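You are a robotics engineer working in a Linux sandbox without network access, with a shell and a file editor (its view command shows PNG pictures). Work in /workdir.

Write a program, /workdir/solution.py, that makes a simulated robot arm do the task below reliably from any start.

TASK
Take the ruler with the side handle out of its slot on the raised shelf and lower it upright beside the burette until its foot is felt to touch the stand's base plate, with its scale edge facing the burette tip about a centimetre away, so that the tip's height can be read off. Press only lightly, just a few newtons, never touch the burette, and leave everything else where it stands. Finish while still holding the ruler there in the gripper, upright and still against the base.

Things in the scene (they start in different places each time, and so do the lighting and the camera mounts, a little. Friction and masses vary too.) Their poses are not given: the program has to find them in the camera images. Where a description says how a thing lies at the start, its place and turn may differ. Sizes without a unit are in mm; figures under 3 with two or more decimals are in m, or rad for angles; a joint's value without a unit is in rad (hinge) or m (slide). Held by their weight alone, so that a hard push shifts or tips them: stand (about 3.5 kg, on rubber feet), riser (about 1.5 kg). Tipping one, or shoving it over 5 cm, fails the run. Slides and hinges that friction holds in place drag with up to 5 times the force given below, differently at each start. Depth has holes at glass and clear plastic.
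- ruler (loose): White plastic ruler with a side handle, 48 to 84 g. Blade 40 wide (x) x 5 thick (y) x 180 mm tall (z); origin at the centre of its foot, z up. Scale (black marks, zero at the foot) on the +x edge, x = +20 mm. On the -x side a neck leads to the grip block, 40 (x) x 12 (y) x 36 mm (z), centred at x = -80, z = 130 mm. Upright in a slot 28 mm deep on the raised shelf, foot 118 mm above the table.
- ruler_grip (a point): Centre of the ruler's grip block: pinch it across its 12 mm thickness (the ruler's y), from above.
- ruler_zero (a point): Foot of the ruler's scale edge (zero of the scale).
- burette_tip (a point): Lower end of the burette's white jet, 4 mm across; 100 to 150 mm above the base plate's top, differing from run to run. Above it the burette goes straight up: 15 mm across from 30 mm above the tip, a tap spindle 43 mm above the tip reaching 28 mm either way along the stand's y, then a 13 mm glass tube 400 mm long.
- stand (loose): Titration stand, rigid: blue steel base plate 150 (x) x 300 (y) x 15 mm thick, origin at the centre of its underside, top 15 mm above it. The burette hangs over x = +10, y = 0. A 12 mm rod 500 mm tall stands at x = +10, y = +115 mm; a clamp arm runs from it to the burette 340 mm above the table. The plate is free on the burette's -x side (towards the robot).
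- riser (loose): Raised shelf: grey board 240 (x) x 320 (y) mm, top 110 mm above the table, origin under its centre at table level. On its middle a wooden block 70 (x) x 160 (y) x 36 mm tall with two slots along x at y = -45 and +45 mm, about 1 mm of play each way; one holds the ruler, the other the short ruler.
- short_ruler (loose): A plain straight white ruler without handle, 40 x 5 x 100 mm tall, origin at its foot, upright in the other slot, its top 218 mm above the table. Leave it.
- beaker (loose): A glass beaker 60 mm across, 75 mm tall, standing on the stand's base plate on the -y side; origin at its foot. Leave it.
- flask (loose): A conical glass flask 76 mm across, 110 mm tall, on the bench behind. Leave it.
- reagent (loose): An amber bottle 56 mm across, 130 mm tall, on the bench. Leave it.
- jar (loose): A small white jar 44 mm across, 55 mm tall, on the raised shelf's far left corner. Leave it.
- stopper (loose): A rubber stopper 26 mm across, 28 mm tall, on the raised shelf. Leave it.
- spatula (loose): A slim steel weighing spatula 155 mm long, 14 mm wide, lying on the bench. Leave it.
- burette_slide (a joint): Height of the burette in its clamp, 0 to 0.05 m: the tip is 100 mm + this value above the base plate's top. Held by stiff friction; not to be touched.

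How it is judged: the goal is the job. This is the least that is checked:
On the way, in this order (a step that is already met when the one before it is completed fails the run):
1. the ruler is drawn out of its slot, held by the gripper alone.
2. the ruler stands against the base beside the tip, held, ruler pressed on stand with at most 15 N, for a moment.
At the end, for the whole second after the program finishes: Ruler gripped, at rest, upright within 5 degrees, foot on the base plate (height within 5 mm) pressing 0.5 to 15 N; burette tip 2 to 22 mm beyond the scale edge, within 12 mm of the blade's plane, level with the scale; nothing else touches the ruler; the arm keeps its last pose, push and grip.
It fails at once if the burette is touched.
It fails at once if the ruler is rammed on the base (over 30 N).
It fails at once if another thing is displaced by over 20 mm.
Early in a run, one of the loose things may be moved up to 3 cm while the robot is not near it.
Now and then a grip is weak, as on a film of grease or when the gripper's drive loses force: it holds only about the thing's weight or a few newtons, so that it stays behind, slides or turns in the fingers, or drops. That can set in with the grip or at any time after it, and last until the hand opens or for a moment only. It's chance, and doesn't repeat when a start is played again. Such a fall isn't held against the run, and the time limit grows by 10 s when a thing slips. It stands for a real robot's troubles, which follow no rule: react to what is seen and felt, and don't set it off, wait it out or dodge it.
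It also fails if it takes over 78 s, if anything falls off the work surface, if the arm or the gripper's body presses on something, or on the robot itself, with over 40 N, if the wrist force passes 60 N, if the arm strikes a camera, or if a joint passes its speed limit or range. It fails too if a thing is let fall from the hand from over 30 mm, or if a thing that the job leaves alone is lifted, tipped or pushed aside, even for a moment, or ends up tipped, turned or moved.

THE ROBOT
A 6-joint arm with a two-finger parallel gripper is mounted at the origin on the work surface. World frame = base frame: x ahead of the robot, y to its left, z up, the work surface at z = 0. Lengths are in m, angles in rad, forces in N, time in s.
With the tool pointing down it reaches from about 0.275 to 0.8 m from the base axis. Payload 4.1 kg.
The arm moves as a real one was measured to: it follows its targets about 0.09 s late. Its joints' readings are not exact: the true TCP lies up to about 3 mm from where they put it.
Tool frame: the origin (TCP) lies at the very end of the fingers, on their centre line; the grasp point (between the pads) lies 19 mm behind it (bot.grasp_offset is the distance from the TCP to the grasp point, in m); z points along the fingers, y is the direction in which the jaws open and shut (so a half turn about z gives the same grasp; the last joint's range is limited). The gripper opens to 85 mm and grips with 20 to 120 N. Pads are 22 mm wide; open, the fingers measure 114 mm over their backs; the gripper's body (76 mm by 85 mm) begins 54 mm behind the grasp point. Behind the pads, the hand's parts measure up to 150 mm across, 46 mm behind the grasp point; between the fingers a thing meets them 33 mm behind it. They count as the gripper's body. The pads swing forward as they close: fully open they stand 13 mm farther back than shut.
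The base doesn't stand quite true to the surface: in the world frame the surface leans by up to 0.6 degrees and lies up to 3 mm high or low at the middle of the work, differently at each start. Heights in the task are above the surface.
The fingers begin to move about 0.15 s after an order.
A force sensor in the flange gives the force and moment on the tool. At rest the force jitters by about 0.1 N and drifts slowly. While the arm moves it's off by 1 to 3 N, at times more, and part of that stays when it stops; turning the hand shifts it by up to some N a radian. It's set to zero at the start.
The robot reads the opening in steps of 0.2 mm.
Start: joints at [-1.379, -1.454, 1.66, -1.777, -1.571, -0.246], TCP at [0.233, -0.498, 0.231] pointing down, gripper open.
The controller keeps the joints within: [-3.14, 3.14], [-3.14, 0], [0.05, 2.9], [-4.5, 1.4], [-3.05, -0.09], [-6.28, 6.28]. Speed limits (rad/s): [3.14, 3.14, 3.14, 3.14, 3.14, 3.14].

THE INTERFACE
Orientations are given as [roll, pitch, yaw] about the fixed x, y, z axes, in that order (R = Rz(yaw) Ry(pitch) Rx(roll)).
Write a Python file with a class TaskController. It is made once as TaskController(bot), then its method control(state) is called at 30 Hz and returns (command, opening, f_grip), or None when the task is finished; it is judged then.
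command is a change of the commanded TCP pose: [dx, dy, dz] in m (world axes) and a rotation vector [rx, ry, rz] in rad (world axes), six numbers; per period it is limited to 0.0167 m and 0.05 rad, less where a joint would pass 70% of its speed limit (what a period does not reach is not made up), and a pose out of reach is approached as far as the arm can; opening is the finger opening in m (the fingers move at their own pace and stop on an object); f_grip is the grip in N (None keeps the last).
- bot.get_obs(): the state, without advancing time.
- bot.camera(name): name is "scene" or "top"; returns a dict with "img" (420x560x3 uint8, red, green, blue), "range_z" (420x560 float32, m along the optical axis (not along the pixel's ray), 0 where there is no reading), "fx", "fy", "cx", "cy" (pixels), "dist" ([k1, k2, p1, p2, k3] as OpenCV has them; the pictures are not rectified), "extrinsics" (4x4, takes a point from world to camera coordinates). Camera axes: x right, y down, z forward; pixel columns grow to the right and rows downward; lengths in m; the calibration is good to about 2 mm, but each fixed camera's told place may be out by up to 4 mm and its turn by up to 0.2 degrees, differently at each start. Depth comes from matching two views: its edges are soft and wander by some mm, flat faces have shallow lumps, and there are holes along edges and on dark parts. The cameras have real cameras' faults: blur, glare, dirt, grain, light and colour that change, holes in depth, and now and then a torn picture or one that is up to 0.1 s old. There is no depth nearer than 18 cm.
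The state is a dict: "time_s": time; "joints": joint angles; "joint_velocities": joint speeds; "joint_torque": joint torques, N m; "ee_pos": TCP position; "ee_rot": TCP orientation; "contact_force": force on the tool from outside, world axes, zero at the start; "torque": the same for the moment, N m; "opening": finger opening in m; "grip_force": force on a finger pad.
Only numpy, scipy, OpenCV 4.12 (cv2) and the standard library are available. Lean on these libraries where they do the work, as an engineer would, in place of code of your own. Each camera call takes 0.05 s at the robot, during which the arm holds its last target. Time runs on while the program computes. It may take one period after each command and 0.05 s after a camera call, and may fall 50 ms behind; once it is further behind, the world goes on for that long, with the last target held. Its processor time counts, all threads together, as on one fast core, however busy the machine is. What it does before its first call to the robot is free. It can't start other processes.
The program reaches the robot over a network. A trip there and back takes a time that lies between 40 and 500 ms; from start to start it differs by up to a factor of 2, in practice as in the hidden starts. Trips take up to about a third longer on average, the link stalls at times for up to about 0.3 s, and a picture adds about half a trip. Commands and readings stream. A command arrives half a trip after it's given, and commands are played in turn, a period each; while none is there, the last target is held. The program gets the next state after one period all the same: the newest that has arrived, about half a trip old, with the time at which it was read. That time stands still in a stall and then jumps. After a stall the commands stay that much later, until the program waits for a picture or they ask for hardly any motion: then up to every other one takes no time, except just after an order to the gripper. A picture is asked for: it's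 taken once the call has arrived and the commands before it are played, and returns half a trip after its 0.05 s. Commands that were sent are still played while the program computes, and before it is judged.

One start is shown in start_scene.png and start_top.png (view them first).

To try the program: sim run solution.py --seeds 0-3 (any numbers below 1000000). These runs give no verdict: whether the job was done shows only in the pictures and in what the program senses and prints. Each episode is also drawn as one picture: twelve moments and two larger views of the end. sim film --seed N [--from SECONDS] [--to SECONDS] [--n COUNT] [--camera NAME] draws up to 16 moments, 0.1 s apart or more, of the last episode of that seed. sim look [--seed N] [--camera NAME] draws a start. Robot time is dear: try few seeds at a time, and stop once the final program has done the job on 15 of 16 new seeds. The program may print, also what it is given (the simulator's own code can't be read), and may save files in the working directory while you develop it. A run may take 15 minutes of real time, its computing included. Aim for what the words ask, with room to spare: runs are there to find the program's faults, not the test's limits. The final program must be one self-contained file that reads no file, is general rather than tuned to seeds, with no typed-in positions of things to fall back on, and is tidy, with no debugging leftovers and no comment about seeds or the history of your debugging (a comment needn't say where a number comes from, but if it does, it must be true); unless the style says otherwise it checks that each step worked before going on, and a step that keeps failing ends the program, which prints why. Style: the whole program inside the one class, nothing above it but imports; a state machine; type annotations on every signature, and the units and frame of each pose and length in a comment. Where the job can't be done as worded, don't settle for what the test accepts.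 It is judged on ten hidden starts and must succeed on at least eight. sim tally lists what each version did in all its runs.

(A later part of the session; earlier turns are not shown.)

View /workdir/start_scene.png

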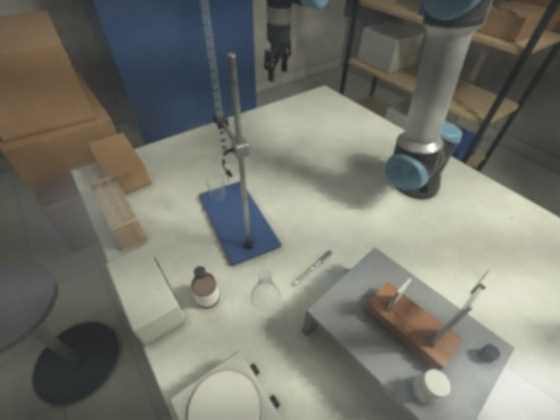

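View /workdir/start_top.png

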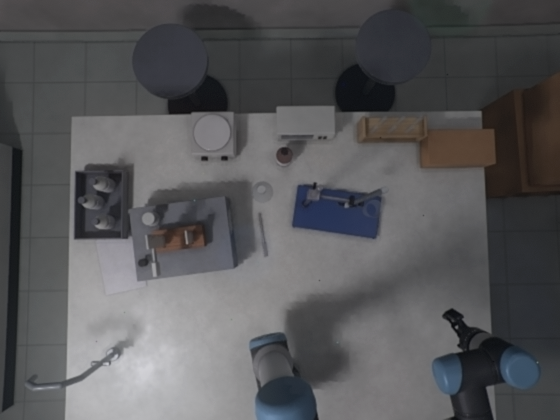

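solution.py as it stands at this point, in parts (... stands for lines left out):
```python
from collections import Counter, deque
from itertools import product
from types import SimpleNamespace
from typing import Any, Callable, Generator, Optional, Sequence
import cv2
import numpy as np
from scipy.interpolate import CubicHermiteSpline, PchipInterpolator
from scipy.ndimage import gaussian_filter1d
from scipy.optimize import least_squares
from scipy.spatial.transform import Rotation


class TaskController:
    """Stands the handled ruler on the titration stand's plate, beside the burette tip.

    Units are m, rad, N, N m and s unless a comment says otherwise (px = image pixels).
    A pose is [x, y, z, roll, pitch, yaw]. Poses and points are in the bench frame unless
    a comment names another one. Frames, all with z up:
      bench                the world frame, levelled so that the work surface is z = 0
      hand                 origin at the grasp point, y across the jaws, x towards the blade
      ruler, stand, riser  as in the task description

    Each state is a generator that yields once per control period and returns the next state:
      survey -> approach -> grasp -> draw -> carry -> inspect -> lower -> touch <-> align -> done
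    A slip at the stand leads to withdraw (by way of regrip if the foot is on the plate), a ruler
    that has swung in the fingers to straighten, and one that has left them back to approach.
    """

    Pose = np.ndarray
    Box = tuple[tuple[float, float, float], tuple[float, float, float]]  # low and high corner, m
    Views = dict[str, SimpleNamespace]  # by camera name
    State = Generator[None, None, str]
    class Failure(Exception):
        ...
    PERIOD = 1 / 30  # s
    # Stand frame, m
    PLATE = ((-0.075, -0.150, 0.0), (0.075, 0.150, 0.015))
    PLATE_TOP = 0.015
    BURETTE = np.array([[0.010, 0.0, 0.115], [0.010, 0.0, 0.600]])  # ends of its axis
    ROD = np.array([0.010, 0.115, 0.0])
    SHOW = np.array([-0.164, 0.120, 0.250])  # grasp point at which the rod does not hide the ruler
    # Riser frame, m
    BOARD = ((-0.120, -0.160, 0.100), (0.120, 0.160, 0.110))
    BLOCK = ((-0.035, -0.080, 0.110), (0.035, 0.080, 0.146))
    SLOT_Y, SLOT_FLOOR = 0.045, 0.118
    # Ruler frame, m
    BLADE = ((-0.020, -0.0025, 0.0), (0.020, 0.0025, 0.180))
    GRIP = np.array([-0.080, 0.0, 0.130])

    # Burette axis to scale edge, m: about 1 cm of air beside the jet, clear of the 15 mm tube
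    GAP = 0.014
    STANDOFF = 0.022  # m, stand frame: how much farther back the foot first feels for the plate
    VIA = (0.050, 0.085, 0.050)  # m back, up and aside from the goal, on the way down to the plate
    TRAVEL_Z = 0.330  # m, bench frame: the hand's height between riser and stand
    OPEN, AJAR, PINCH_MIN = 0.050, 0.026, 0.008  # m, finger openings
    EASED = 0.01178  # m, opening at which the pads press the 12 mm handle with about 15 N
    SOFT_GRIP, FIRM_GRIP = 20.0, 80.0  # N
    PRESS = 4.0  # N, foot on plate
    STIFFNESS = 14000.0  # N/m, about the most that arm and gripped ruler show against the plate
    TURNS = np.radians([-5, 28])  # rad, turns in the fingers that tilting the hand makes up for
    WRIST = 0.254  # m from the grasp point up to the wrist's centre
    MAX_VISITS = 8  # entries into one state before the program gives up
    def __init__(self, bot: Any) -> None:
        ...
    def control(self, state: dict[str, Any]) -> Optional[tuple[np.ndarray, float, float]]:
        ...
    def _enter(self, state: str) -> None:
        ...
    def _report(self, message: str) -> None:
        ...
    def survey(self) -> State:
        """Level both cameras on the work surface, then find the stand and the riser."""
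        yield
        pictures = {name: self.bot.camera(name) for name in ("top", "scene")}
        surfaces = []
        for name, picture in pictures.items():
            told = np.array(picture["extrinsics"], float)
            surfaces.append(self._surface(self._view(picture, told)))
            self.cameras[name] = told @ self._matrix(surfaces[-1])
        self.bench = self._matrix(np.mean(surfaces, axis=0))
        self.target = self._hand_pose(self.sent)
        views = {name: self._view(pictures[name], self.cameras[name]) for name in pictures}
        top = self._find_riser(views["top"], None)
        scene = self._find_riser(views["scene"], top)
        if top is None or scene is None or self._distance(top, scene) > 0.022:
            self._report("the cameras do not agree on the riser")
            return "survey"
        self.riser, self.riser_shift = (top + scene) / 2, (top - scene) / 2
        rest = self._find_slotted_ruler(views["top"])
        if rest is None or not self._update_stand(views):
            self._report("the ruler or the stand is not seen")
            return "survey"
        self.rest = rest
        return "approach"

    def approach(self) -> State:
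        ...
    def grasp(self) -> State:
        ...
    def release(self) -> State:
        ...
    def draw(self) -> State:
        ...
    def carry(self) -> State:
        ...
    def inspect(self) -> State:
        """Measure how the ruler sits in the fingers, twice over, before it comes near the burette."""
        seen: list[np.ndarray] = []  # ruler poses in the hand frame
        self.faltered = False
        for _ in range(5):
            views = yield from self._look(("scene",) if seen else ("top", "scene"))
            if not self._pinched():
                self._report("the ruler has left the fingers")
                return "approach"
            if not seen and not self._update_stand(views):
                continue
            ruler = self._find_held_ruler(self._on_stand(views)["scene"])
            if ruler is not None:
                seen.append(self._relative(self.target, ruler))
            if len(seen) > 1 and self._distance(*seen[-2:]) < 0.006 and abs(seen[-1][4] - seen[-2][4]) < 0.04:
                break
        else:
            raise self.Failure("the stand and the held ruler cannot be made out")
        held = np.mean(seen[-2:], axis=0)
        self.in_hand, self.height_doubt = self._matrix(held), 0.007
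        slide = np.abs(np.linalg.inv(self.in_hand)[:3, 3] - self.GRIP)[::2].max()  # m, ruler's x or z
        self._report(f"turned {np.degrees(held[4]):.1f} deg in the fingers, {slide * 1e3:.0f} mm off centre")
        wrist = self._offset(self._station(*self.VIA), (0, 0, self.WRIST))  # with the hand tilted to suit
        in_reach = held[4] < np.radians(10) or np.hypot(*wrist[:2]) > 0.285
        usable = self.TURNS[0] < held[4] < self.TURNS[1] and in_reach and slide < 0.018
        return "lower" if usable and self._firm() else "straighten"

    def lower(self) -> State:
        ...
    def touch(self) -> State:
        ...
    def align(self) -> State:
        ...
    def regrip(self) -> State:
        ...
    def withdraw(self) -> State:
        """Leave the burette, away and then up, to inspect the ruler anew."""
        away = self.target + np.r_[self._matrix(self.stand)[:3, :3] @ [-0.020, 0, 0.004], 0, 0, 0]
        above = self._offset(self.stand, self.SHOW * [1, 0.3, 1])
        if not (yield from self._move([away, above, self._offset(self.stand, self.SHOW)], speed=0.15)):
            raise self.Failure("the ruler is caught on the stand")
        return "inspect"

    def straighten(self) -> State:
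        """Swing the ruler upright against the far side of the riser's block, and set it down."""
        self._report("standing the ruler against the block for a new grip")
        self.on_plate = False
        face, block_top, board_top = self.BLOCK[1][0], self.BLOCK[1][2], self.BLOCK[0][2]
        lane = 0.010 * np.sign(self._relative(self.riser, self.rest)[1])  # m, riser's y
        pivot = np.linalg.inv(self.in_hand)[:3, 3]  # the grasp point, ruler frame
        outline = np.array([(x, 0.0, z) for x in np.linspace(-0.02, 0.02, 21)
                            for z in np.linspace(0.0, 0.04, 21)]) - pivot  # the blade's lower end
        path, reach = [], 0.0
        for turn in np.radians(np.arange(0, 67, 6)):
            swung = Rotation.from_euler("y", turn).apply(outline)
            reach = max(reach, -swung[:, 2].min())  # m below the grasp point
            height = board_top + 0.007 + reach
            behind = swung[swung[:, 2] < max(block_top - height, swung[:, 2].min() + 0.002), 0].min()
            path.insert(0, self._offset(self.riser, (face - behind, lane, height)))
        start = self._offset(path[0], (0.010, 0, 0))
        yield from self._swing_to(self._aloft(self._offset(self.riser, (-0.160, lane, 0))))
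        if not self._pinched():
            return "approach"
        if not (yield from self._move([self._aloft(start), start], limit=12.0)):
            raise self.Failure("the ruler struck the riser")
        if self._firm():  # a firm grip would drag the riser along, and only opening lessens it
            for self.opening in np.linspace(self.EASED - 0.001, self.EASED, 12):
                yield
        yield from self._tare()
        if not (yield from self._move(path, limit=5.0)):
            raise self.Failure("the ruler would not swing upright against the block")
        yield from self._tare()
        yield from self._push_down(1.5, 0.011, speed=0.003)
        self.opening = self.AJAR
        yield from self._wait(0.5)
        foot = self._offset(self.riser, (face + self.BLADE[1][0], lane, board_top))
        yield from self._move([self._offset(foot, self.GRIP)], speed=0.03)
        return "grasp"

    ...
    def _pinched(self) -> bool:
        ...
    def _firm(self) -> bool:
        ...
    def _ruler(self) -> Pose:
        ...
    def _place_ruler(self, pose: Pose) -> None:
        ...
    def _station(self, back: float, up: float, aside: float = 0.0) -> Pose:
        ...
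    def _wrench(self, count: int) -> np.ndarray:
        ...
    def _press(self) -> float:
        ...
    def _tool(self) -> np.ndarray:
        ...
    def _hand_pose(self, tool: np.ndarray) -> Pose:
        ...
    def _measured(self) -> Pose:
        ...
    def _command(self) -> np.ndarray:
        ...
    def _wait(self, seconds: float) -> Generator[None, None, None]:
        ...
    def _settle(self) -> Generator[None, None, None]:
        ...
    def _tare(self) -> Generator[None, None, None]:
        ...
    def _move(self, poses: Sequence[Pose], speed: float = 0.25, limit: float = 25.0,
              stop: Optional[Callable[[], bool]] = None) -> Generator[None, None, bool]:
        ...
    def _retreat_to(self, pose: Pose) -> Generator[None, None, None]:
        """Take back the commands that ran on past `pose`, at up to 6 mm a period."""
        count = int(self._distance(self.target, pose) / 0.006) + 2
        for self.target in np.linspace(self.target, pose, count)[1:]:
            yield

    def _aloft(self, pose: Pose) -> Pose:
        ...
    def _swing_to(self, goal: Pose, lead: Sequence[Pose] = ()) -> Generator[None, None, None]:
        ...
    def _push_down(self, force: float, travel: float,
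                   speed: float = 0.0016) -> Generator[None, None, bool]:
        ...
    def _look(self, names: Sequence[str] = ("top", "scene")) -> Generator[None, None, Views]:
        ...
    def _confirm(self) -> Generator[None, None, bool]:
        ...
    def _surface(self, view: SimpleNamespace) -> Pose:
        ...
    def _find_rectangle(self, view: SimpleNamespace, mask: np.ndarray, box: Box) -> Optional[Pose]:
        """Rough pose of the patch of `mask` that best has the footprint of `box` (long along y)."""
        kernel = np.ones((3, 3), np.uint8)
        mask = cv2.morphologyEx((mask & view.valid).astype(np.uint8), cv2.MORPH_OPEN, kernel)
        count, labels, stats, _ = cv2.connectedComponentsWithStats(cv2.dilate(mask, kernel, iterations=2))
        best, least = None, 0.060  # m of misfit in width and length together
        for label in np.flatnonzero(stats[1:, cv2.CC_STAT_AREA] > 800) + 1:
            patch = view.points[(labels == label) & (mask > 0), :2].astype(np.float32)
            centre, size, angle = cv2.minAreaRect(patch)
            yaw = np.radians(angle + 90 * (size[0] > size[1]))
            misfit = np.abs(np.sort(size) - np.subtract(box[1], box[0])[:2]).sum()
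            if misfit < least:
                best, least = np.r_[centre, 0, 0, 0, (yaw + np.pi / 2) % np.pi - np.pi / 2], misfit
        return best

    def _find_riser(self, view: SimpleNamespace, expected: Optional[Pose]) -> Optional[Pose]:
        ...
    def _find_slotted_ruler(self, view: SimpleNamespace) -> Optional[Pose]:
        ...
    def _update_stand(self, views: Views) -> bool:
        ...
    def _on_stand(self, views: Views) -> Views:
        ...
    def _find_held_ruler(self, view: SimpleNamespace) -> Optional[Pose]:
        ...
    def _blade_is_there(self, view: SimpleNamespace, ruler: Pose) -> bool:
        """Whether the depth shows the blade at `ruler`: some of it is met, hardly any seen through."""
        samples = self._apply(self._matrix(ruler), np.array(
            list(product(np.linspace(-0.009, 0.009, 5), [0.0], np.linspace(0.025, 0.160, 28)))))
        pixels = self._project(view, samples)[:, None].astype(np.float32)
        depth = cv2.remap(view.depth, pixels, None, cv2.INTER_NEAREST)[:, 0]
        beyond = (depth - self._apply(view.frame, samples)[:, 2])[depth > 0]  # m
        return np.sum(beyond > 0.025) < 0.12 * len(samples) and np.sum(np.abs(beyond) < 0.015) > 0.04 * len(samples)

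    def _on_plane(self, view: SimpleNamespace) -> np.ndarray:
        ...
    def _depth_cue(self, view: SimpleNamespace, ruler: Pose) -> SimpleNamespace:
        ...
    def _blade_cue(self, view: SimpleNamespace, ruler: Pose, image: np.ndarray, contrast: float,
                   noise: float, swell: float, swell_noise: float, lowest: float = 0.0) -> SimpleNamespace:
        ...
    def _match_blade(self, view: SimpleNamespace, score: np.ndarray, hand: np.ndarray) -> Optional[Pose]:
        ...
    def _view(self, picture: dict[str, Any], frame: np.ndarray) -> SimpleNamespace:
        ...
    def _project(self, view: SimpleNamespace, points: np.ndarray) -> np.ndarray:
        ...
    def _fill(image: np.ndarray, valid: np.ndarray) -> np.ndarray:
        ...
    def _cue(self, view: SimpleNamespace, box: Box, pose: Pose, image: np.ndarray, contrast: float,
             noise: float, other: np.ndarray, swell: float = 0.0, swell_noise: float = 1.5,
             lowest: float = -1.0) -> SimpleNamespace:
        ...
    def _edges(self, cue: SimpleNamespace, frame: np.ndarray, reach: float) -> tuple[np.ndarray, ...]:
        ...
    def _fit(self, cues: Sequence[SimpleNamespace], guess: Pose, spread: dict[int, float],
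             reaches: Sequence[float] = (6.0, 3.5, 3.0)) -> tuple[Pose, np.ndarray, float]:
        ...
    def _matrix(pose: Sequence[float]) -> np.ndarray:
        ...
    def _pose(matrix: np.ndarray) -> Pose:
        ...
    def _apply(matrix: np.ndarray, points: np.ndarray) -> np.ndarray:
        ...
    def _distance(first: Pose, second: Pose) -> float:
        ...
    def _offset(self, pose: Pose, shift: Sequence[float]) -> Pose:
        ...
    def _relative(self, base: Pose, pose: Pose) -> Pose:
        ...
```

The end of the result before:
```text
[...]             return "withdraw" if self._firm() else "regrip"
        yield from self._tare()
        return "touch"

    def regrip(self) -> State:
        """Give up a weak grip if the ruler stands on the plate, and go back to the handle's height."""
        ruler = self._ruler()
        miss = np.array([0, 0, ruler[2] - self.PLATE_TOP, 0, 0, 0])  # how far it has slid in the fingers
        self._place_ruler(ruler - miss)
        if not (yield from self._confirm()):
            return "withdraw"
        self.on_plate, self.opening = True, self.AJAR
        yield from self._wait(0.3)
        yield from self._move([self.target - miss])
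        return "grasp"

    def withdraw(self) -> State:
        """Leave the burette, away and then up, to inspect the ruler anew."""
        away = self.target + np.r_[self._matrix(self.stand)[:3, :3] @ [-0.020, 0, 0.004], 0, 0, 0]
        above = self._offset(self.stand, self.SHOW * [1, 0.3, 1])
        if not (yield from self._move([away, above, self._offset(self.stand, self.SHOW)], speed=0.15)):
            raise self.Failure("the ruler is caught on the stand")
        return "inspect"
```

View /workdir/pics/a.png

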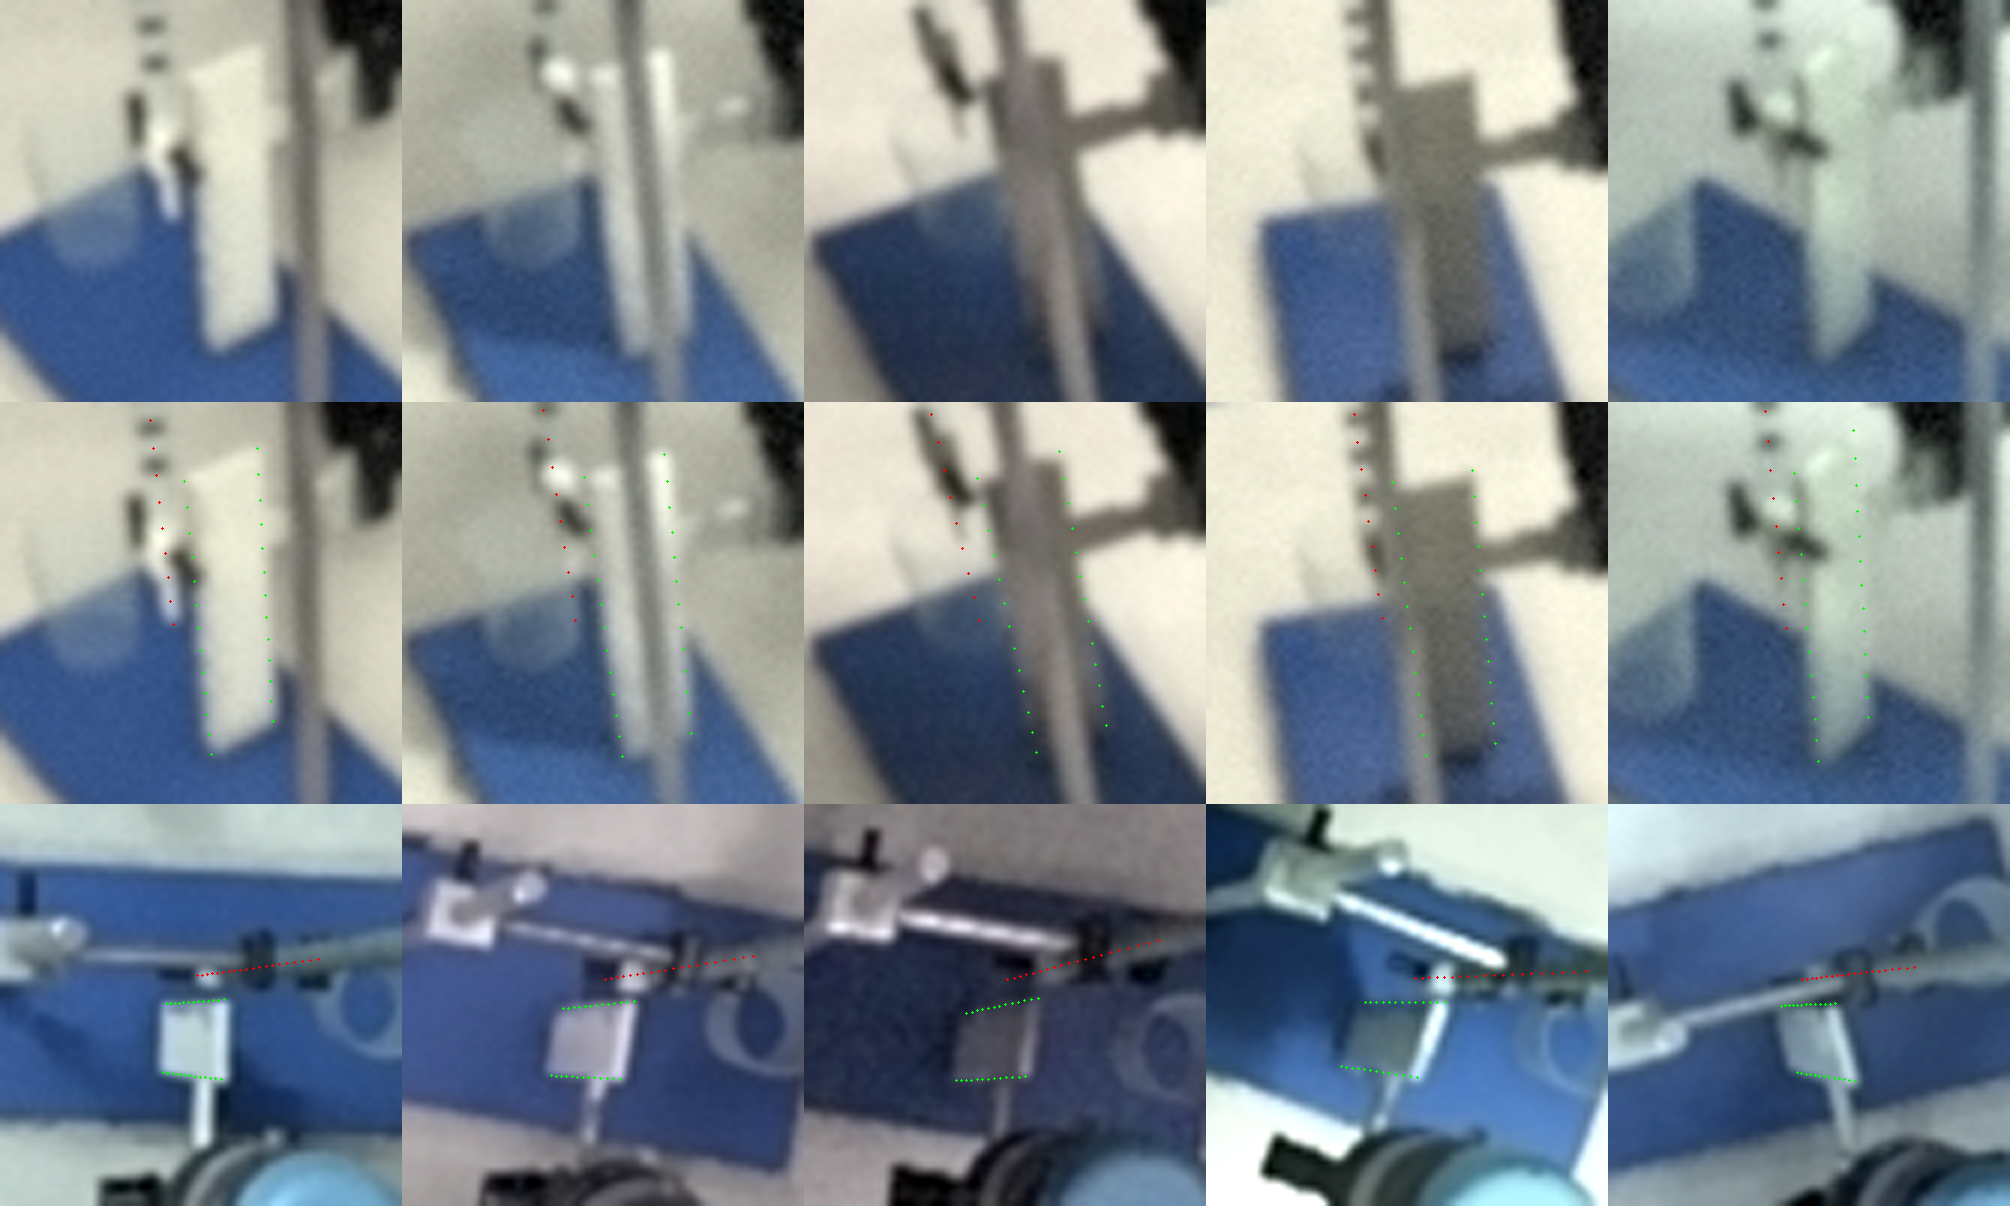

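```bash
cd /workdir; python3 - <<'E'
s=open('solution.py').read()
def rep(a,b):
    global s
    assert s.count(a)==1,a;s=s.replace(a,b)
rep('''"""Whether the depth shows the blade at `ruler`: some of it is met, hardly any seen through."""''','''"""Whether the depth agrees with a blade at `ruler`, in that hardly any of it is seen through."""''')
rep("return np.sum(beyond > 0.025) < 0.12 * len(samples) and np.sum(np.abs(beyond) < 0.015) > 0.04 * len(samples)","return np.sum(beyond > 0.025) < 0.12 * len(samples)")
rep('''        for self.target in np.linspace(self.target, pose, count)[1:]:
            yield''','''        for step in np.linspace(self.target, pose, count)[1:]:
            self.target = step
            yield''')
rep('''            for self.opening in np.linspace(self.EASED - 0.001, self.EASED, 12):
                yield''','''            for opening in np.linspace(self.EASED - 0.001, self.EASED, 12):
                self.opening = opening
                yield''')
rep("count, labels, stats, _ =","_, labels, stats, _ =")
rep("(0.120, 0.160, 0.110))\n","(0.120, 0.160, 0.110))  # its thickness is a guess\n")
rep("    Units are m, rad, N, N m and s unless","    Units, those of plain numbers too, are m, rad, N, N m and s unless")
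rep(" a comment says otherwise (px = image pixels).\n    A pose is [x, y, z, roll, pitch, yaw]. Poses and points are in the bench frame unless\n    a comment names another one. Frames, all with z up:",
    " a comment says otherwise\n    (px = image pixels). A pose is [x, y, z, roll, pitch, yaw] or the same as a 4 x 4 matrix. Poses\n    and points are in the bench frame unless a comment names another one. Frames, all with z up:")
rep("""    A slip at the stand leads to withdraw (by way of regrip if the foot is on the plate), a ruler
    that has swung in the fingers to straighten, and one that has left them back to approach.""",
"""    A weak grip on a standing ruler leads by release or regrip back to grasp, and a slip near the
    burette by withdraw back to inspect. A ruler that has swung far in the fingers leads to
    straighten, and one that has left them back to approach. One that has fallen over is not picked up.""")
rep("above = self._offset(self.stand, self.SHOW * [1, 0.3, 1])","above = self._offset(self.stand, self.SHOW * [1, 0.3, 1])  # hand pose, risen before it nears the riser")
rep("        away = self.target + np.r_[self._matrix(self.stand)[:3, :3] @ [-0.020, 0, 0.004], 0, 0, 0]\n","        step = [-0.020, 0, 0.004]  # m, stand frame\n        away = self.target + np.r_[self._matrix(self.stand)[:3, :3] @ step, 0, 0, 0]\n")
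rep("        held = np.mean(seen[-2:], axis=0)\n","        held = np.mean(seen[-2:], axis=0)  # ruler pose, hand frame\n")
rep("        face, block_top, board_top = self.BLOCK[1][0], self.BLOCK[1][2], self.BLOCK[0][2]\n","        face, block_top, board_top = self.BLOCK[1][0], self.BLOCK[1][2], self.BLOCK[0][2]  # m, riser frame\n")
rep("        path, reach = [], 0.0\n","        # Hand poses at which the blade, turned so far, touches the block and just clears the board\n        path, reach = [], 0.0\n")
rep("        top = self._find_riser(views[\"top\"], None)\n","        top = self._find_riser(views[\"top\"], None)  # the riser's pose as each camera has it\n")
open('solution.py','w').write(s)
E
sed -n 330,800p solution.py; awk 'length>120' solution.py
```

```bash
cd /workdir; sim run solution.py --seeds 100-103
```

```text
        if not (yield from self._move([away, above, self._offset(self.stand, self.SHOW)], speed=0.15)):
            raise self.Failure("the ruler is caught on the stand")
        return "inspect"

    def straighten(self) -> State:
        """Swing the ruler upright against the far side of the riser's block, and set it down."""
        self._report("standing the ruler against the block for a new grip")
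        self.on_plate = False
        face, block_top, board_top = self.BLOCK[1][0], self.BLOCK[1][2], self.BLOCK[0][2]  # m, riser frame
        lane = 0.010 * np.sign(self._relative(self.riser, self.rest)[1])  # m, riser's y
        pivot = np.linalg.inv(self.in_hand)[:3, 3]  # the grasp point, ruler frame
        outline = np.array([(x, 0.0, z) for x in np.linspace(-0.02, 0.02, 21)
                            for z in np.linspace(0.0, 0.04, 21)]) - pivot  # the blade's lower end
        # Hand poses at which the blade, turned so far, touches the block and just clears the board
        path, reach = [], 0.0
        for turn in np.radians(np.arange(0, 67, 6)):
            swung = Rotation.from_euler("y", turn).apply(outline)
            reach = max(reach, -swung[:, 2].min())  # m below the grasp point
            height = board_top + 0.007 + reach
            behind = swung[swung[:, 2] < max(block_top - height, swung[:, 2].min() + 0.002), 0].min()
            path.insert(0, self._offset(self.riser, (face - behind, lane, height)))
        start = self._offset(path[0], (0.010, 0, 0))
        yield from self._swing_to(self._aloft(self._offset(self.riser, (-0.160, lane, 0))))
        if not self._pinched():
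            return "approach"
        if not (yield from self._move([self._aloft(start), start], limit=12.0)):
            raise self.Failure("the ruler struck the riser")
        if self._firm():  # a firm grip would drag the riser along, and only opening lessens it
            for opening in np.linspace(self.EASED - 0.001, self.EASED, 12):
                self.opening = opening
                yield
        yield from self._tare()
        if not (yield from self._move(path, limit=5.0)):
            raise self.Failure("the ruler would not swing upright against the block")
        yield from self._tare()
        yield from self._push_down(1.5, 0.011, speed=0.003)
        self.opening = self.AJAR
        yield from self._wait(0.5)
        foot = self._offset(self.riser, (face + self.BLADE[1][0], lane, board_top))
        yield from self._move([self._offset(foot, self.GRIP)], speed=0.03)
        return "grasp"

    # ------------------------------------------------------------------ hand and ruler

    def _pinched(self) -> bool:
        return self.obs["opening"] > self.PINCH_MIN

    def _firm(self) -> bool:
        return self._pinched() and self.obs["grip_force"] > 0.8 * self.FIRM_GRIP

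    def _ruler(self) -> Pose:
        """Pose of the held ruler."""
        return self._pose(self._matrix(self.target) @ self.in_hand)

    def _place_ruler(self, pose: Pose) -> None:
        """Take `pose` as that of the held ruler."""
        self.in_hand = np.linalg.inv(self._matrix(self.target)) @ self._matrix(pose)

    def _station(self, back: float, up: float, aside: float = 0.0) -> Pose:
        """Hand pose that holds the ruler upright, so far from its goal (m, stand's -x, z and y)."""
        x = self.BURETTE[0, 0] - self.GAP - self.BLADE[1][0] - back
        foot = self._offset(self.stand, (x, aside, self.PLATE_TOP + up))
        return self._pose(self._matrix(foot) @ np.linalg.inv(self.in_hand))

    def _wrench(self, count: int) -> np.ndarray:
        """Mean of the last `count` wrist readings: force (N) and moment (N m), world axes."""
        return np.mean(list(self.wrenches)[-count:], axis=0)

    def _press(self) -> float:
        """Upward force on the ruler's foot, N."""
        return self._wrench(6)[2] - self.free_force

    # ------------------------------------------------------------------ motion

    def _tool(self) -> np.ndarray:
        """Tool frame in the hand frame."""
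        return self._matrix([0, 0, -self.bot.grasp_offset, np.pi, 0, 0])

    def _hand_pose(self, tool: np.ndarray) -> Pose:
        """Hand pose for a tool frame given in the world frame."""
        return self._pose(np.linalg.inv(self.bench) @ tool @ np.linalg.inv(self._tool()))

    def _measured(self) -> Pose:
        return self._hand_pose(self._matrix(np.r_[self.obs["ee_pos"], self.obs["ee_rot"]]))

    def _command(self) -> np.ndarray:
        """Change of the commanded tool pose (m and rad, world axes) that leads to the target."""
        if self.target is None:
            return np.zeros(6)
        tool = self.bench @ self._matrix(self.target) @ self._tool()
        turn = Rotation.from_matrix(tool[:3, :3] @ self.sent[:3, :3].T).as_rotvec()
        shift = tool[:3, 3] - self.sent[:3, 3]
        self.sent = tool
        return np.r_[shift, turn]

    def _wait(self, seconds: float) -> Generator[None, None, None]:
        for _ in range(round(seconds / self.PERIOD)):
            yield

    def _settle(self) -> Generator[None, None, None]:
        """Wait until the readings show the arm at rest on its target."""
        recent: deque[tuple[float, np.ndarray]] = deque(maxlen=5)
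        for _ in range(60):
            yield
            now, pose = self.obs["time_s"], self._measured()
            if not recent or now > recent[-1][0]:
                recent.append((now, pose))
            still = len(recent) == recent.maxlen and self._distance(pose, recent[0][1]) < 0.0001
            if still and self._distance(pose, self.target) < 0.003:
                return
        raise self.Failure("the arm does not reach its target")

    def _tare(self) -> Generator[None, None, None]:
        yield from self._settle()
        yield from self._wait(0.15)
        self.free_force = self._wrench(10)[2]

    def _move(self, poses: Sequence[Pose], speed: float = 0.25, limit: float = 25.0,
              stop: Optional[Callable[[], bool]] = None) -> Generator[None, None, bool]:
        """Glide through hand poses at about `speed` (m/s), in cylinder coordinates about the base.

        Stops and returns False if the wrist force changes by more than `limit` (N) or `stop` says so.
        """
        knots = np.array([self.target, *poses])
        knots[:, 0], knots[:, 1] = np.hypot(*knots[:, :2].T), np.arctan2(knots[:, 1], knots[:, 0])
        lengths = np.linalg.norm(np.diff(knots, axis=0) * [1, knots[:, 0].mean(), 1, 0.2, 0.2, 0.2], axis=1)
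        spans = np.maximum(lengths / speed, np.sqrt(6 * lengths / 0.9))  # s; at most 0.9 m/s^2
        times = np.r_[0.0, np.cumsum(np.maximum(spans, self.PERIOD))]
        slopes = PchipInterpolator(times, knots)(times, 1)
        slopes[[0, -1]] = 0.0
        count = int(np.ceil(times[-1] / self.PERIOD))
        start = self._wrench(3)[:3]
        for radius, azimuth, *others in CubicHermiteSpline(times, knots, slopes)(
                np.linspace(0.0, times[-1], count + 1)[1:]):
            if np.linalg.norm(self._wrench(2)[:3] - start) > limit or (stop is not None and stop()):
                yield from self._retreat_to(self._measured())
                return False
            self.target = np.r_[radius * np.cos(azimuth), radius * np.sin(azimuth), others]
            yield
        return True

    def _retreat_to(self, pose: Pose) -> Generator[None, None, None]:
        """Take back the commands that ran on past `pose`, at up to 6 mm a period."""
        count = int(self._distance(self.target, pose) / 0.006) + 2
        for step in np.linspace(self.target, pose, count)[1:]:
            self.target = step
            yield

    def _aloft(self, pose: Pose) -> Pose:
        """The untilted hand pose at travel height over `pose`."""
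        return np.array([pose[0], pose[1], self.TRAVEL_Z, 0.0, 0.0, pose[5]])

    def _swing_to(self, goal: Pose, lead: Sequence[Pose] = ()) -> Generator[None, None, None]:
        """Rise, pass through `lead`, and go round to `goal` on an arc inside the stand's rod."""
        rod = np.hypot(*self._offset(self.stand, self.ROD)[:2])  # m from the base axis
        radius = np.clip(rod - 0.160, 0.290, 0.360)  # m from the base axis
        path = [self._aloft(self.target), *lead]
        if self._distance(path[-1], self._aloft(goal)) > 0.120:
            for end in (path[-1], goal):
                path.append(self._aloft(end))
                path[-1][:2] *= radius / np.hypot(*end[:2])
        if not (yield from self._move(path + [goal])):
            raise self.Failure("the arm ran into something")

    def _push_down(self, force: float, travel: float,
                   speed: float = 0.0016) -> Generator[None, None, bool]:
        """Creep down at `speed` (m/s) until `force` (N) is felt; False if not within `travel` (m)."""
        floor = self.target[2] - travel
        while self.target[2] > floor:
            if self._wrench(3)[2] - self.free_force > force:
                return True
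            self.target[2] -= speed * self.PERIOD
            yield
        yield from self._settle()
        return self._press() > force

    # ------------------------------------------------------------------ finding things

    def _look(self, names: Sequence[str] = ("top", "scene")) -> Generator[None, None, Views]:
        yield from self._settle()
        return {name: self._view(self.bot.camera(name), self.cameras[name]) for name in names}

    def _confirm(self) -> Generator[None, None, bool]:
        """Check that the ruler is where it is taken to be, and refine its place over the plate.

        Rod and clamp may hide much of the blade here, so its lean and height are not refitted.
        """
        for _ in range(2):
            views = self._on_stand((yield from self._look()))
            ruler = self._ruler()
            if self._pinched() and self._blade_is_there(views["scene"], ruler):
                cues = [self._depth_cue(views["scene"], ruler)]
                for name, view in views.items():
                    cues.append(self._blade_cue(view, ruler, -view.blue, 0.08, 0.4, -0.7 * self.plate_swell[name], 0.8))
                refined, _, support = self._fit(cues, ruler, {0: 0.003, 1: 0.003}, reaches=(3.0, 2.5))
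                trust = min(1.0, (support / 0.45) ** 2)  # a partly hidden outline gives a biased fit
                self._place_ruler(ruler + trust * (refined - ruler))
                yield from self._wait(0.3)
                return self._distance(refined, ruler) < 0.008
        return False

    def _surface(self, view: SimpleNamespace) -> Pose:
        """Pose of the work surface in the frame of the view's points."""
        points = view.points[::4, ::4][view.valid[::4, ::4]]
        points = points[(np.abs(points[:, 2]) < 0.02) & (np.hypot(*points[:, :2].T) < 0.8) & (points[:, 0] > 0.15)]
        design = np.c_[points[:, :2], np.ones(len(points))]
        along_x, along_y, height = least_squares(
            lambda plane: design @ plane - points[:, 2], np.zeros(3), jac=lambda _: design,
            loss="cauchy", f_scale=0.002).x
        return np.array([0.0, 0.0, height, along_y, -along_x, 0.0])

    def _find_rectangle(self, view: SimpleNamespace, mask: np.ndarray, box: Box) -> Optional[Pose]:
        """Rough pose of the patch of `mask` that best has the footprint of `box` (long along y)."""
        kernel = np.ones((3, 3), np.uint8)
        mask = cv2.morphologyEx((mask & view.valid).astype(np.uint8), cv2.MORPH_OPEN, kernel)
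        _, labels, stats, _ = cv2.connectedComponentsWithStats(cv2.dilate(mask, kernel, iterations=2))
        best, least = None, 0.060  # m of misfit in width and length together
        for label in np.flatnonzero(stats[1:, cv2.CC_STAT_AREA] > 800) + 1:
            patch = view.points[(labels == label) & (mask > 0), :2].astype(np.float32)
            centre, size, angle = cv2.minAreaRect(patch)
            yaw = np.radians(angle + 90 * (size[0] > size[1]))
            misfit = np.abs(np.sort(size) - np.subtract(box[1], box[0])[:2]).sum()
            if misfit < least:
                best, least = np.r_[centre, 0, 0, 0, (yaw + np.pi / 2) % np.pi - np.pi / 2], misfit
        return best

    def _find_riser(self, view: SimpleNamespace, expected: Optional[Pose]) -> Optional[Pose]:
        """Pose of the riser from the board's outline in depth and the block's in colour."""
        height = view.points[..., 2]
        rough = self._find_rectangle(view, (height > 0.098) & (height < 0.160), self.BOARD)
        raised = self._fill(np.clip(height / self.BOARD[1][2], 0, 1), view.valid)
        fits = [self._fit([self._cue(view, self.BOARD, guess, raised, 0.10, 0.6, height > 0.130),
                           self._cue(view, self.BLOCK, guess, -view.blue, 0.06, 0.4, height > 0.165)],
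                          guess, {0: 0.03, 1: 0.03, 5: 0.1}) for guess in (rough, expected) if guess is not None]
        pose, _, support = max(fits, key=lambda fit: fit[2], default=(None, None, 0.0))
        return pose if support > 0.4 else None

    def _find_slotted_ruler(self, view: SimpleNamespace) -> Optional[Pose]:
        """Pose of the ruler in whichever slot has a handle beside it."""
        points = view.points[view.valid & (view.points[..., 2] > 0.2)]
        best, most = None, 10
        for y in (-self.SLOT_Y, self.SLOT_Y):
            rest = self._offset(self.riser, (0, y, self.SLOT_FLOOR))
            local = self._apply(np.linalg.inv(self._matrix(rest)), points)
            count = np.all(np.abs(local - self.GRIP) < [0.030, 0.020, 0.025], axis=1).sum()
            if count > most:
                best, most = rest, count
        return best

    def _update_stand(self, views: Views) -> bool:
        """Find the stand by its blue plate, and note how far each camera is from their mean."""
        rough = [self._find_rectangle(view, (view.blue > 0.45) & (np.abs(view.points[..., 2]) < 0.035), self.PLATE)
                 for view in views.values()]
        guesses = [guess for guess in (*rough, self.stand) if guess is not None]
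        poses, swells = {}, {}
        for name in ("top", "scene"):
            view = views[name]
            fits = [self._fit([self._cue(view, self.PLATE, guess, view.blue, 0.07, 0.3, view.points[..., 2] > 0.045)],
                              guess, {0: 0.03, 1: 0.03, 5: 0.1}) for guess in guesses]
            poses[name], swell, support = max(fits, key=lambda fit: fit[2], default=(None, None, 0.0))
            if support < 0.3:
                return False
            guesses, swells[name] = [poses[name]], swell[0]
        if self._distance(*poses.values()) > 0.022:
            return False
        self.stand, self.plate_swell = np.mean(list(poses.values()), axis=0), swells
        self.stand_shift = {name: self._matrix(pose) @ np.linalg.inv(self._matrix(self.stand))
                            for name, pose in poses.items()}
        return True

    def _on_stand(self, views: Views) -> Views:
        """The views, shifted so that each sees the stand at its noted pose."""
        for name, view in views.items():
            view.frame = view.frame @ self.stand_shift[name]
            view.points = self._apply(np.linalg.inv(self.stand_shift[name]), view.points)
        return views

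    def _find_held_ruler(self, view: SimpleNamespace) -> Optional[Pose]:
        """Pose of the ruler, which may have turned and slid in the plane between the pads."""
        hand = self._matrix(self.target)
        in_front = view.valid & (self._apply(np.linalg.inv(hand), view.points)[..., 1] > 0.020)
        pose = self._match_blade(view, np.where(in_front, 0.0, self._on_plane(view) - 0.5), hand)
        if pose is None:
            return None
        blade = self._apply(np.linalg.inv(self._matrix(pose)), view.points[view.valid])  # ruler frame
        face = blade[np.all(np.abs(blade - [0, 0, 0.090]) < [0.012, 0.015, 0.075], axis=1), 1]
        if len(face) < 40:
            return None
        pose = self._offset(pose, (0, np.median(face) - self.BLADE[1][1], 0))
        pose, _, support = self._fit([self._depth_cue(view, pose)], pose, {0: 0.02, 2: 0.02, 4: 0.2})
        return pose if support > 0.45 else None

    def _blade_is_there(self, view: SimpleNamespace, ruler: Pose) -> bool:
        """Whether the depth agrees with a blade at `ruler`, in that hardly any of it is seen through."""
        samples = self._apply(self._matrix(ruler), np.array(
            list(product(np.linspace(-0.009, 0.009, 5), [0.0], np.linspace(0.025, 0.160, 28)))))
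        pixels = self._project(view, samples)[:, None].astype(np.float32)
        depth = cv2.remap(view.depth, pixels, None, cv2.INTER_NEAREST)[:, 0]
        beyond = (depth - self._apply(view.frame, samples)[:, 2])[depth > 0]  # m
        return np.sum(beyond > 0.025) < 0.12 * len(samples)

    def _on_plane(self, view: SimpleNamespace) -> np.ndarray:
        """Per pixel, 1 for a reading on the plane between the pads (or nearer), 0 on the bench behind."""
        hand = self._matrix(self.target)
        eye = np.linalg.inv(view.frame)[:3, 3]
        approach = np.maximum((eye - view.points) @ hand[:3, 1], 1e-3)  # m towards the plane
        crossing = (eye - hand[:3, 3]) @ hand[:3, 1] / approach  # share of the ray's length
        height = view.points[..., 2]
        plane_height = np.maximum(eye[2] + crossing * (height - eye[2]), 0.03)
        return self._fill(np.clip(height / plane_height, 0, 1), view.valid)

    def _depth_cue(self, view: SimpleNamespace, ruler: Pose) -> SimpleNamespace:
        return self._blade_cue(view, ruler, self._on_plane(view), 0.12, 0.9, 0.0, 0.4, lowest=0.045)

    def _blade_cue(self, view: SimpleNamespace, ruler: Pose, image: np.ndarray, contrast: float,
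                   noise: float, swell: float, swell_noise: float, lowest: float = 0.0) -> SimpleNamespace:
        """The blade's outline (see _cue), kept off the burette, which is glass and hardly shows in depth."""
        local = self._apply(np.linalg.inv(self._matrix(self.target)), view.points)  # hand frame
        other = (np.abs(local[..., 1]) > 0.020) | (local[..., 2] > 0.080)
        cue = self._cue(view, self.BLADE, ruler, image, contrast, noise, other, swell, swell_noise, lowest)
        ends = self._project(view, self._apply(self._matrix(self.stand), self.BURETTE))
        cv2.line(cue.nearest, *(tuple(map(int, end.round())) for end in ends), 0.0, 9)
        return cue

    def _match_blade(self, view: SimpleNamespace, score: np.ndarray, hand: np.ndarray) -> Optional[Pose]:
        """Rough ruler pose: the turn and slide in the fingers that best fit `score` (+-0.5 per pixel)."""
        cell, slide = 0.002, 14  # m; cells searched either way
        x, z = np.meshgrid(np.arange(-70, 85) * cell, np.arange(-105, 70) * cell)  # hand frame
        grid = np.dstack([x, np.zeros_like(x), z])
        placed = self._apply(hand, grid)
        pixels = self._project(view, placed).astype(np.float32)
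        plane = cv2.remap(score.astype(np.float32), pixels, None, cv2.INTER_LINEAR)
        plane[placed[..., 2] < 0.030] = 0.0
        best, most = None, 0.25  # share of a perfect match
        for turn in np.radians(np.arange(-24, 82, 3)):
            spin = Rotation.from_euler("y", turn).as_matrix()
            ruler = grid[slide:-slide, slide:-slide] @ spin + self.GRIP  # ruler frame
            outside = np.maximum(np.abs(ruler[..., 0]) - 0.020, np.abs(ruler[..., 2] - 0.090) - 0.090)
            template = np.select([outside < 0, outside < 0.012], [1.0, -1.0]).astype(np.float32)
            _, peak, _, (column, row) = cv2.minMaxLoc(cv2.matchTemplate(plane, template, cv2.TM_CCORR))
            peak /= 0.5 * np.abs(template).sum()
            if peak > most:
                foot = np.array([column - slide, 0, row - slide]) * cell - spin @ self.GRIP  # hand frame
                best, most = self._pose(hand @ self._matrix(np.r_[foot, 0, turn, 0])), peak
        return best

    # ------------------------------------------------------------------ pictures and outline fitting

    def _view(self, picture: dict[str, Any], frame: np.ndarray) -> SimpleNamespace:
        """A picture with a 3-D point per pixel, in the frame whose pose in the camera's is `frame`."""
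        lens = np.array([[picture["fx"], 0, picture["cx"]], [0, picture["fy"], picture["cy"]], [0, 0, 1]])
        distortion, depth = np.array(picture["dist"], float), picture["range_z"]
        rays, _ = cv2.initInverseRectificationMap(lens, distortion, np.eye(3), np.eye(3), depth.shape[::-1],
                                                  cv2.CV_32FC2)
        points = self._apply(np.linalg.inv(frame), np.dstack([rays * depth[..., None], depth]))
        colour = np.log(picture["img"].astype(np.float32) + 10)
        blue = colour[..., 2] - colour[..., 0]
        valid = depth > 0
        bench, plate = np.percentile(blue[valid & (np.abs(points[..., 2]) < 0.030)], [50, 99])
        blue = (blue - bench) / max(plate - bench, 0.15)  # about 0 on the bench and 1 on the plate
        return SimpleNamespace(lens=lens, distortion=distortion, frame=frame, depth=depth, valid=valid,
                               points=points, blue=blue)

    def _project(self, view: SimpleNamespace, points: np.ndarray) -> np.ndarray:
        """Pixel positions (px) of bench points."""
        seen = self._apply(view.frame, points).reshape(-1, 3)
        pixels, _ = cv2.projectPoints(seen, np.zeros(3), np.zeros(3), view.lens, view.distortion)
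        return pixels.reshape(*points.shape[:-1], 2)

    @staticmethod
    def _fill(image: np.ndarray, valid: np.ndarray) -> np.ndarray:
        """The image with its holes filled from their surroundings."""
        weight = valid.astype(np.float32)
        known = image.astype(np.float32) * weight
        return np.where(valid, known, cv2.GaussianBlur(known, (0, 0), 1) / (cv2.GaussianBlur(weight, (0, 0), 1) + 1e-6))

    def _cue(self, view: SimpleNamespace, box: Box, pose: Pose, image: np.ndarray, contrast: float,
             noise: float, other: np.ndarray, swell: float = 0.0, swell_noise: float = 1.5,
             lowest: float = -1.0) -> SimpleNamespace:
        """The outline of a box at about `pose`, to be matched to where `image` falls off outwards.

        contrast: least fall per px that counts as an edge; noise: scatter of the edges, px;
        other: pixels of things that may hide the box; swell, swell_noise: how much blur is expected
        to widen the outline, px; lowest: bench height below which the outline is left out, m.
        """
        corners, frame = np.array(box), self._matrix(pose)
        eye = np.linalg.inv(view.frame @ frame)[:3, 3]  # the box's frame, like the points
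        facing = [eye < corners[0], eye > corners[1]]
        points, tangents = [], []
        for axis, first, second in product(range(3), (0, 1), (0, 1)):
            i, j = (axis + 1) % 3, (axis + 2) % 3
            if facing[first][i] != facing[second][j]:
                for along in np.arange(corners[0, axis] + 0.005, corners[1, axis] - 0.003, 0.005):
                    points.append(np.roll([along, corners[first, i], corners[second, j]], axis))
                    tangents.append(np.eye(3)[axis])
        keep = self._apply(frame, np.array(points))[:, 2] > lowest
        nearest = cv2.erode(np.where(other & view.valid, view.depth, 9.0).astype(np.float32), np.ones((7, 7)))
        return SimpleNamespace(view=view, image=image.astype(np.float32), points=np.array(points)[keep],
                               tangents=np.array(tangents)[keep], centre=corners.mean(axis=0), nearest=nearest,
                               contrast=contrast, noise=noise, swell=swell, swell_noise=swell_noise)

    def _edges(self, cue: SimpleNamespace, frame: np.ndarray, reach: float) -> tuple[np.ndarray, ...]:
        """Outline points with an edge within `reach` (px), their image normals and distances to it (px)."""
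        points = self._apply(frame, cue.points)
        pixels = self._project(cue.view, points)
        along = self._project(cue.view, self._apply(frame, cue.points + 0.001 * cue.tangents)) - pixels
        along /= np.linalg.norm(along, axis=1, keepdims=True)
        normals = along[:, ::-1] * [1, -1]
        outwards = pixels - self._project(cue.view, self._apply(frame, cue.centre))
        normals *= np.sign(np.sum(outwards * normals, axis=1, keepdims=True))
        step = 0.125  # px
        offsets = np.arange(-reach - 1, reach + 1 + step, step)
        lines = pixels[:, None] + offsets[:, None] * normals[:, None]
        profiles = np.mean([cv2.remap(cue.image, (lines + side * along[:, None]).astype(np.float32), None,
                                      cv2.INTER_LINEAR, borderMode=cv2.BORDER_REPLICATE) for side in (-1, 0, 1)], axis=0)
        fall = -gaussian_filter1d(profiles, 0.7 / step, axis=1, order=1, mode="nearest") / step
        distances = offsets[fall.argmax(axis=1)]
        nearest = cv2.remap(cue.nearest, pixels[:, None].astype(np.float32), None, cv2.INTER_NEAREST)[:, 0]
        visible = nearest > self._apply(cue.view.frame, points)[:, 2] - 0.020
        found = visible & (fall.max(axis=1) > cue.contrast) & (np.abs(distances) < reach)
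        return cue.points[found], normals[found], distances[found]

    def _fit(self, cues: Sequence[SimpleNamespace], guess: Pose, spread: dict[int, float],
             reaches: Sequence[float] = (6.0, 3.5, 3.0)) -> tuple[Pose, np.ndarray, float]:
        """Fit outlines to the edges within each of `reaches` (px) in turn.

        spread: the free entries of the correction to `guess`, in the thing's own frame, with their
        prior widths (m or rad). Returns the pose, each cue's swell (px) and the share of outline
        points that lie on an edge.
        """
        count = len(spread)
        basis = np.eye(6)[list(spread)]
        widths = np.r_[list(spread.values()), [cue.swell_noise for cue in cues]]
        prior = np.r_[np.zeros(count), [cue.swell for cue in cues]]
        estimate, start = prior.copy(), self._matrix(guess)
        for reach in reaches:
            correction = estimate[:count] @ basis
            frames = [start @ self._matrix(correction + nudge) for nudge in (0.0, *(1e-4 * basis))]
            rows, misses = [], []
            for index, cue in enumerate(cues):
                points, normals, distances = self._edges(cue, frames[0], reach)
                if len(points) > 0:
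                    pixels = self._project(cue.view, np.array([self._apply(frame, points) for frame in frames]))
                    slopes = np.sum((pixels[1:] - pixels[0]) * normals, axis=2).T / 1e-4
                    rows.append(np.c_[slopes, np.tile(np.eye(len(cues))[index], (len(points), 1))] / cue.noise)
                    misses.append((distances - estimate[count + index]) / cue.noise)
            if not rows:
                return guess, prior[count:], 0.0
            design, miss, pull = np.vstack(rows) * widths, np.concatenate(misses), (estimate - prior) / widths
            # Neighbouring edges err alike, so the prior is weighted up; arcsinh tames false edges.
            step = least_squares(lambda x: np.r_[np.arcsinh(design @ x - miss), 2 * (pull + x)],
                                 np.zeros(len(prior)), method="lm").x
            estimate += step * widths
        support = np.sum(np.abs(design @ step - miss) < 2.0) / sum(len(cue.points) for cue in cues)
        return self._pose(start @ self._matrix(estimate[:count] @ basis)), estimate[count:], support

    # ------------------------------------------------------------------ poses

    @staticmethod
    def _matrix(pose: Sequence[float]) -> np.ndarray:
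        matrix = np.eye(4)
        matrix[:3, :3], matrix[:3, 3] = Rotation.from_euler("xyz", pose[3:]).as_matrix(), pose[:3]
        return matrix

    @staticmethod
    def _pose(matrix: np.ndarray) -> Pose:
        return np.r_[matrix[:3, 3], Rotation.from_matrix(matrix[:3, :3]).as_euler("xyz")]

    @staticmethod
    def _apply(matrix: np.ndarray, points: np.ndarray) -> np.ndarray:
        return points @ matrix[:3, :3].T + matrix[:3, 3]
                                      cv2.INTER_LINEAR, borderMode=cv2.BORDER_REPLICATE) for side in (-1, 0, 1)], axis=0)
```

```text
seed 100: ran (35.03 s, 0.58 s of it while the program computed)
  peaks (forces smoothed over 0.04 s; joint_speed as a share of its limit): {'wrist_N': 8.98, 'joint_speed': 0.23}
  printed:
     18.9 s inspect: turned -0.1 deg in the fingers, 1 mm off centre
     28.3 s align: gap 35.8 mm, aside -1.1 mm, press 4.8 N
     33.6 s align: gap 14.7 mm, aside -0.4 mm, press 4.5 N
seed 101: ran (33.27 s, 0.61 s of it while the program computed)
  peaks (forces smoothed over 0.04 s; joint_speed as a share of its limit): {'wrist_N': 8.68, 'joint_speed': 0.28}
  printed:
     18.2 s inspect: turned -0.0 deg in the fingers, 3 mm off centre
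     26.6 s align: gap 36.1 mm, aside -0.5 mm, press 3.7 N
     31.9 s align: gap 13.9 mm, aside -1.1 mm, press 4.1 N
seed 102: ran (35.45 s, 0.64 s of it while the program computed)
  peaks (forces smoothed over 0.04 s; joint_speed as a share of its limit): {'wrist_N': 8.01, 'joint_speed': 0.24}
  printed:
     19.2 s inspect: turned 0.2 deg in the fingers, 2 mm off centre
     28.7 s align: gap 36.9 mm, aside -0.8 mm, press 4.0 N
     34.0 s align: gap 14.3 mm, aside -0.4 mm, press 4.1 N
seed 103: ran (37.25 s, 0.6 s of it while the program computed)
  peaks (forces smoothed over 0.04 s; joint_speed as a share of its limit): {'wrist_N': 10.53, 'joint_speed': 0.23}
  printed:
     19.1 s inspect: turned -1.4 deg in the fingers, 4 mm off centre
     30.2 s align: gap 35.8 mm, aside -0.6 mm, press 4.7 N
     35.7 s align: gap 16.9 mm, aside -1.2 mm, press 4.5 N
seed 100 drawn, picture: /workdir/pics/film_32_100.png
seed 101 drawn, picture: /workdir/pics/film_32_101.png
seed 102 drawn, picture: /workdir/pics/film_32_102.png
seed 103 drawn, picture: /workdir/pics/film_32_103.png
4 run
```

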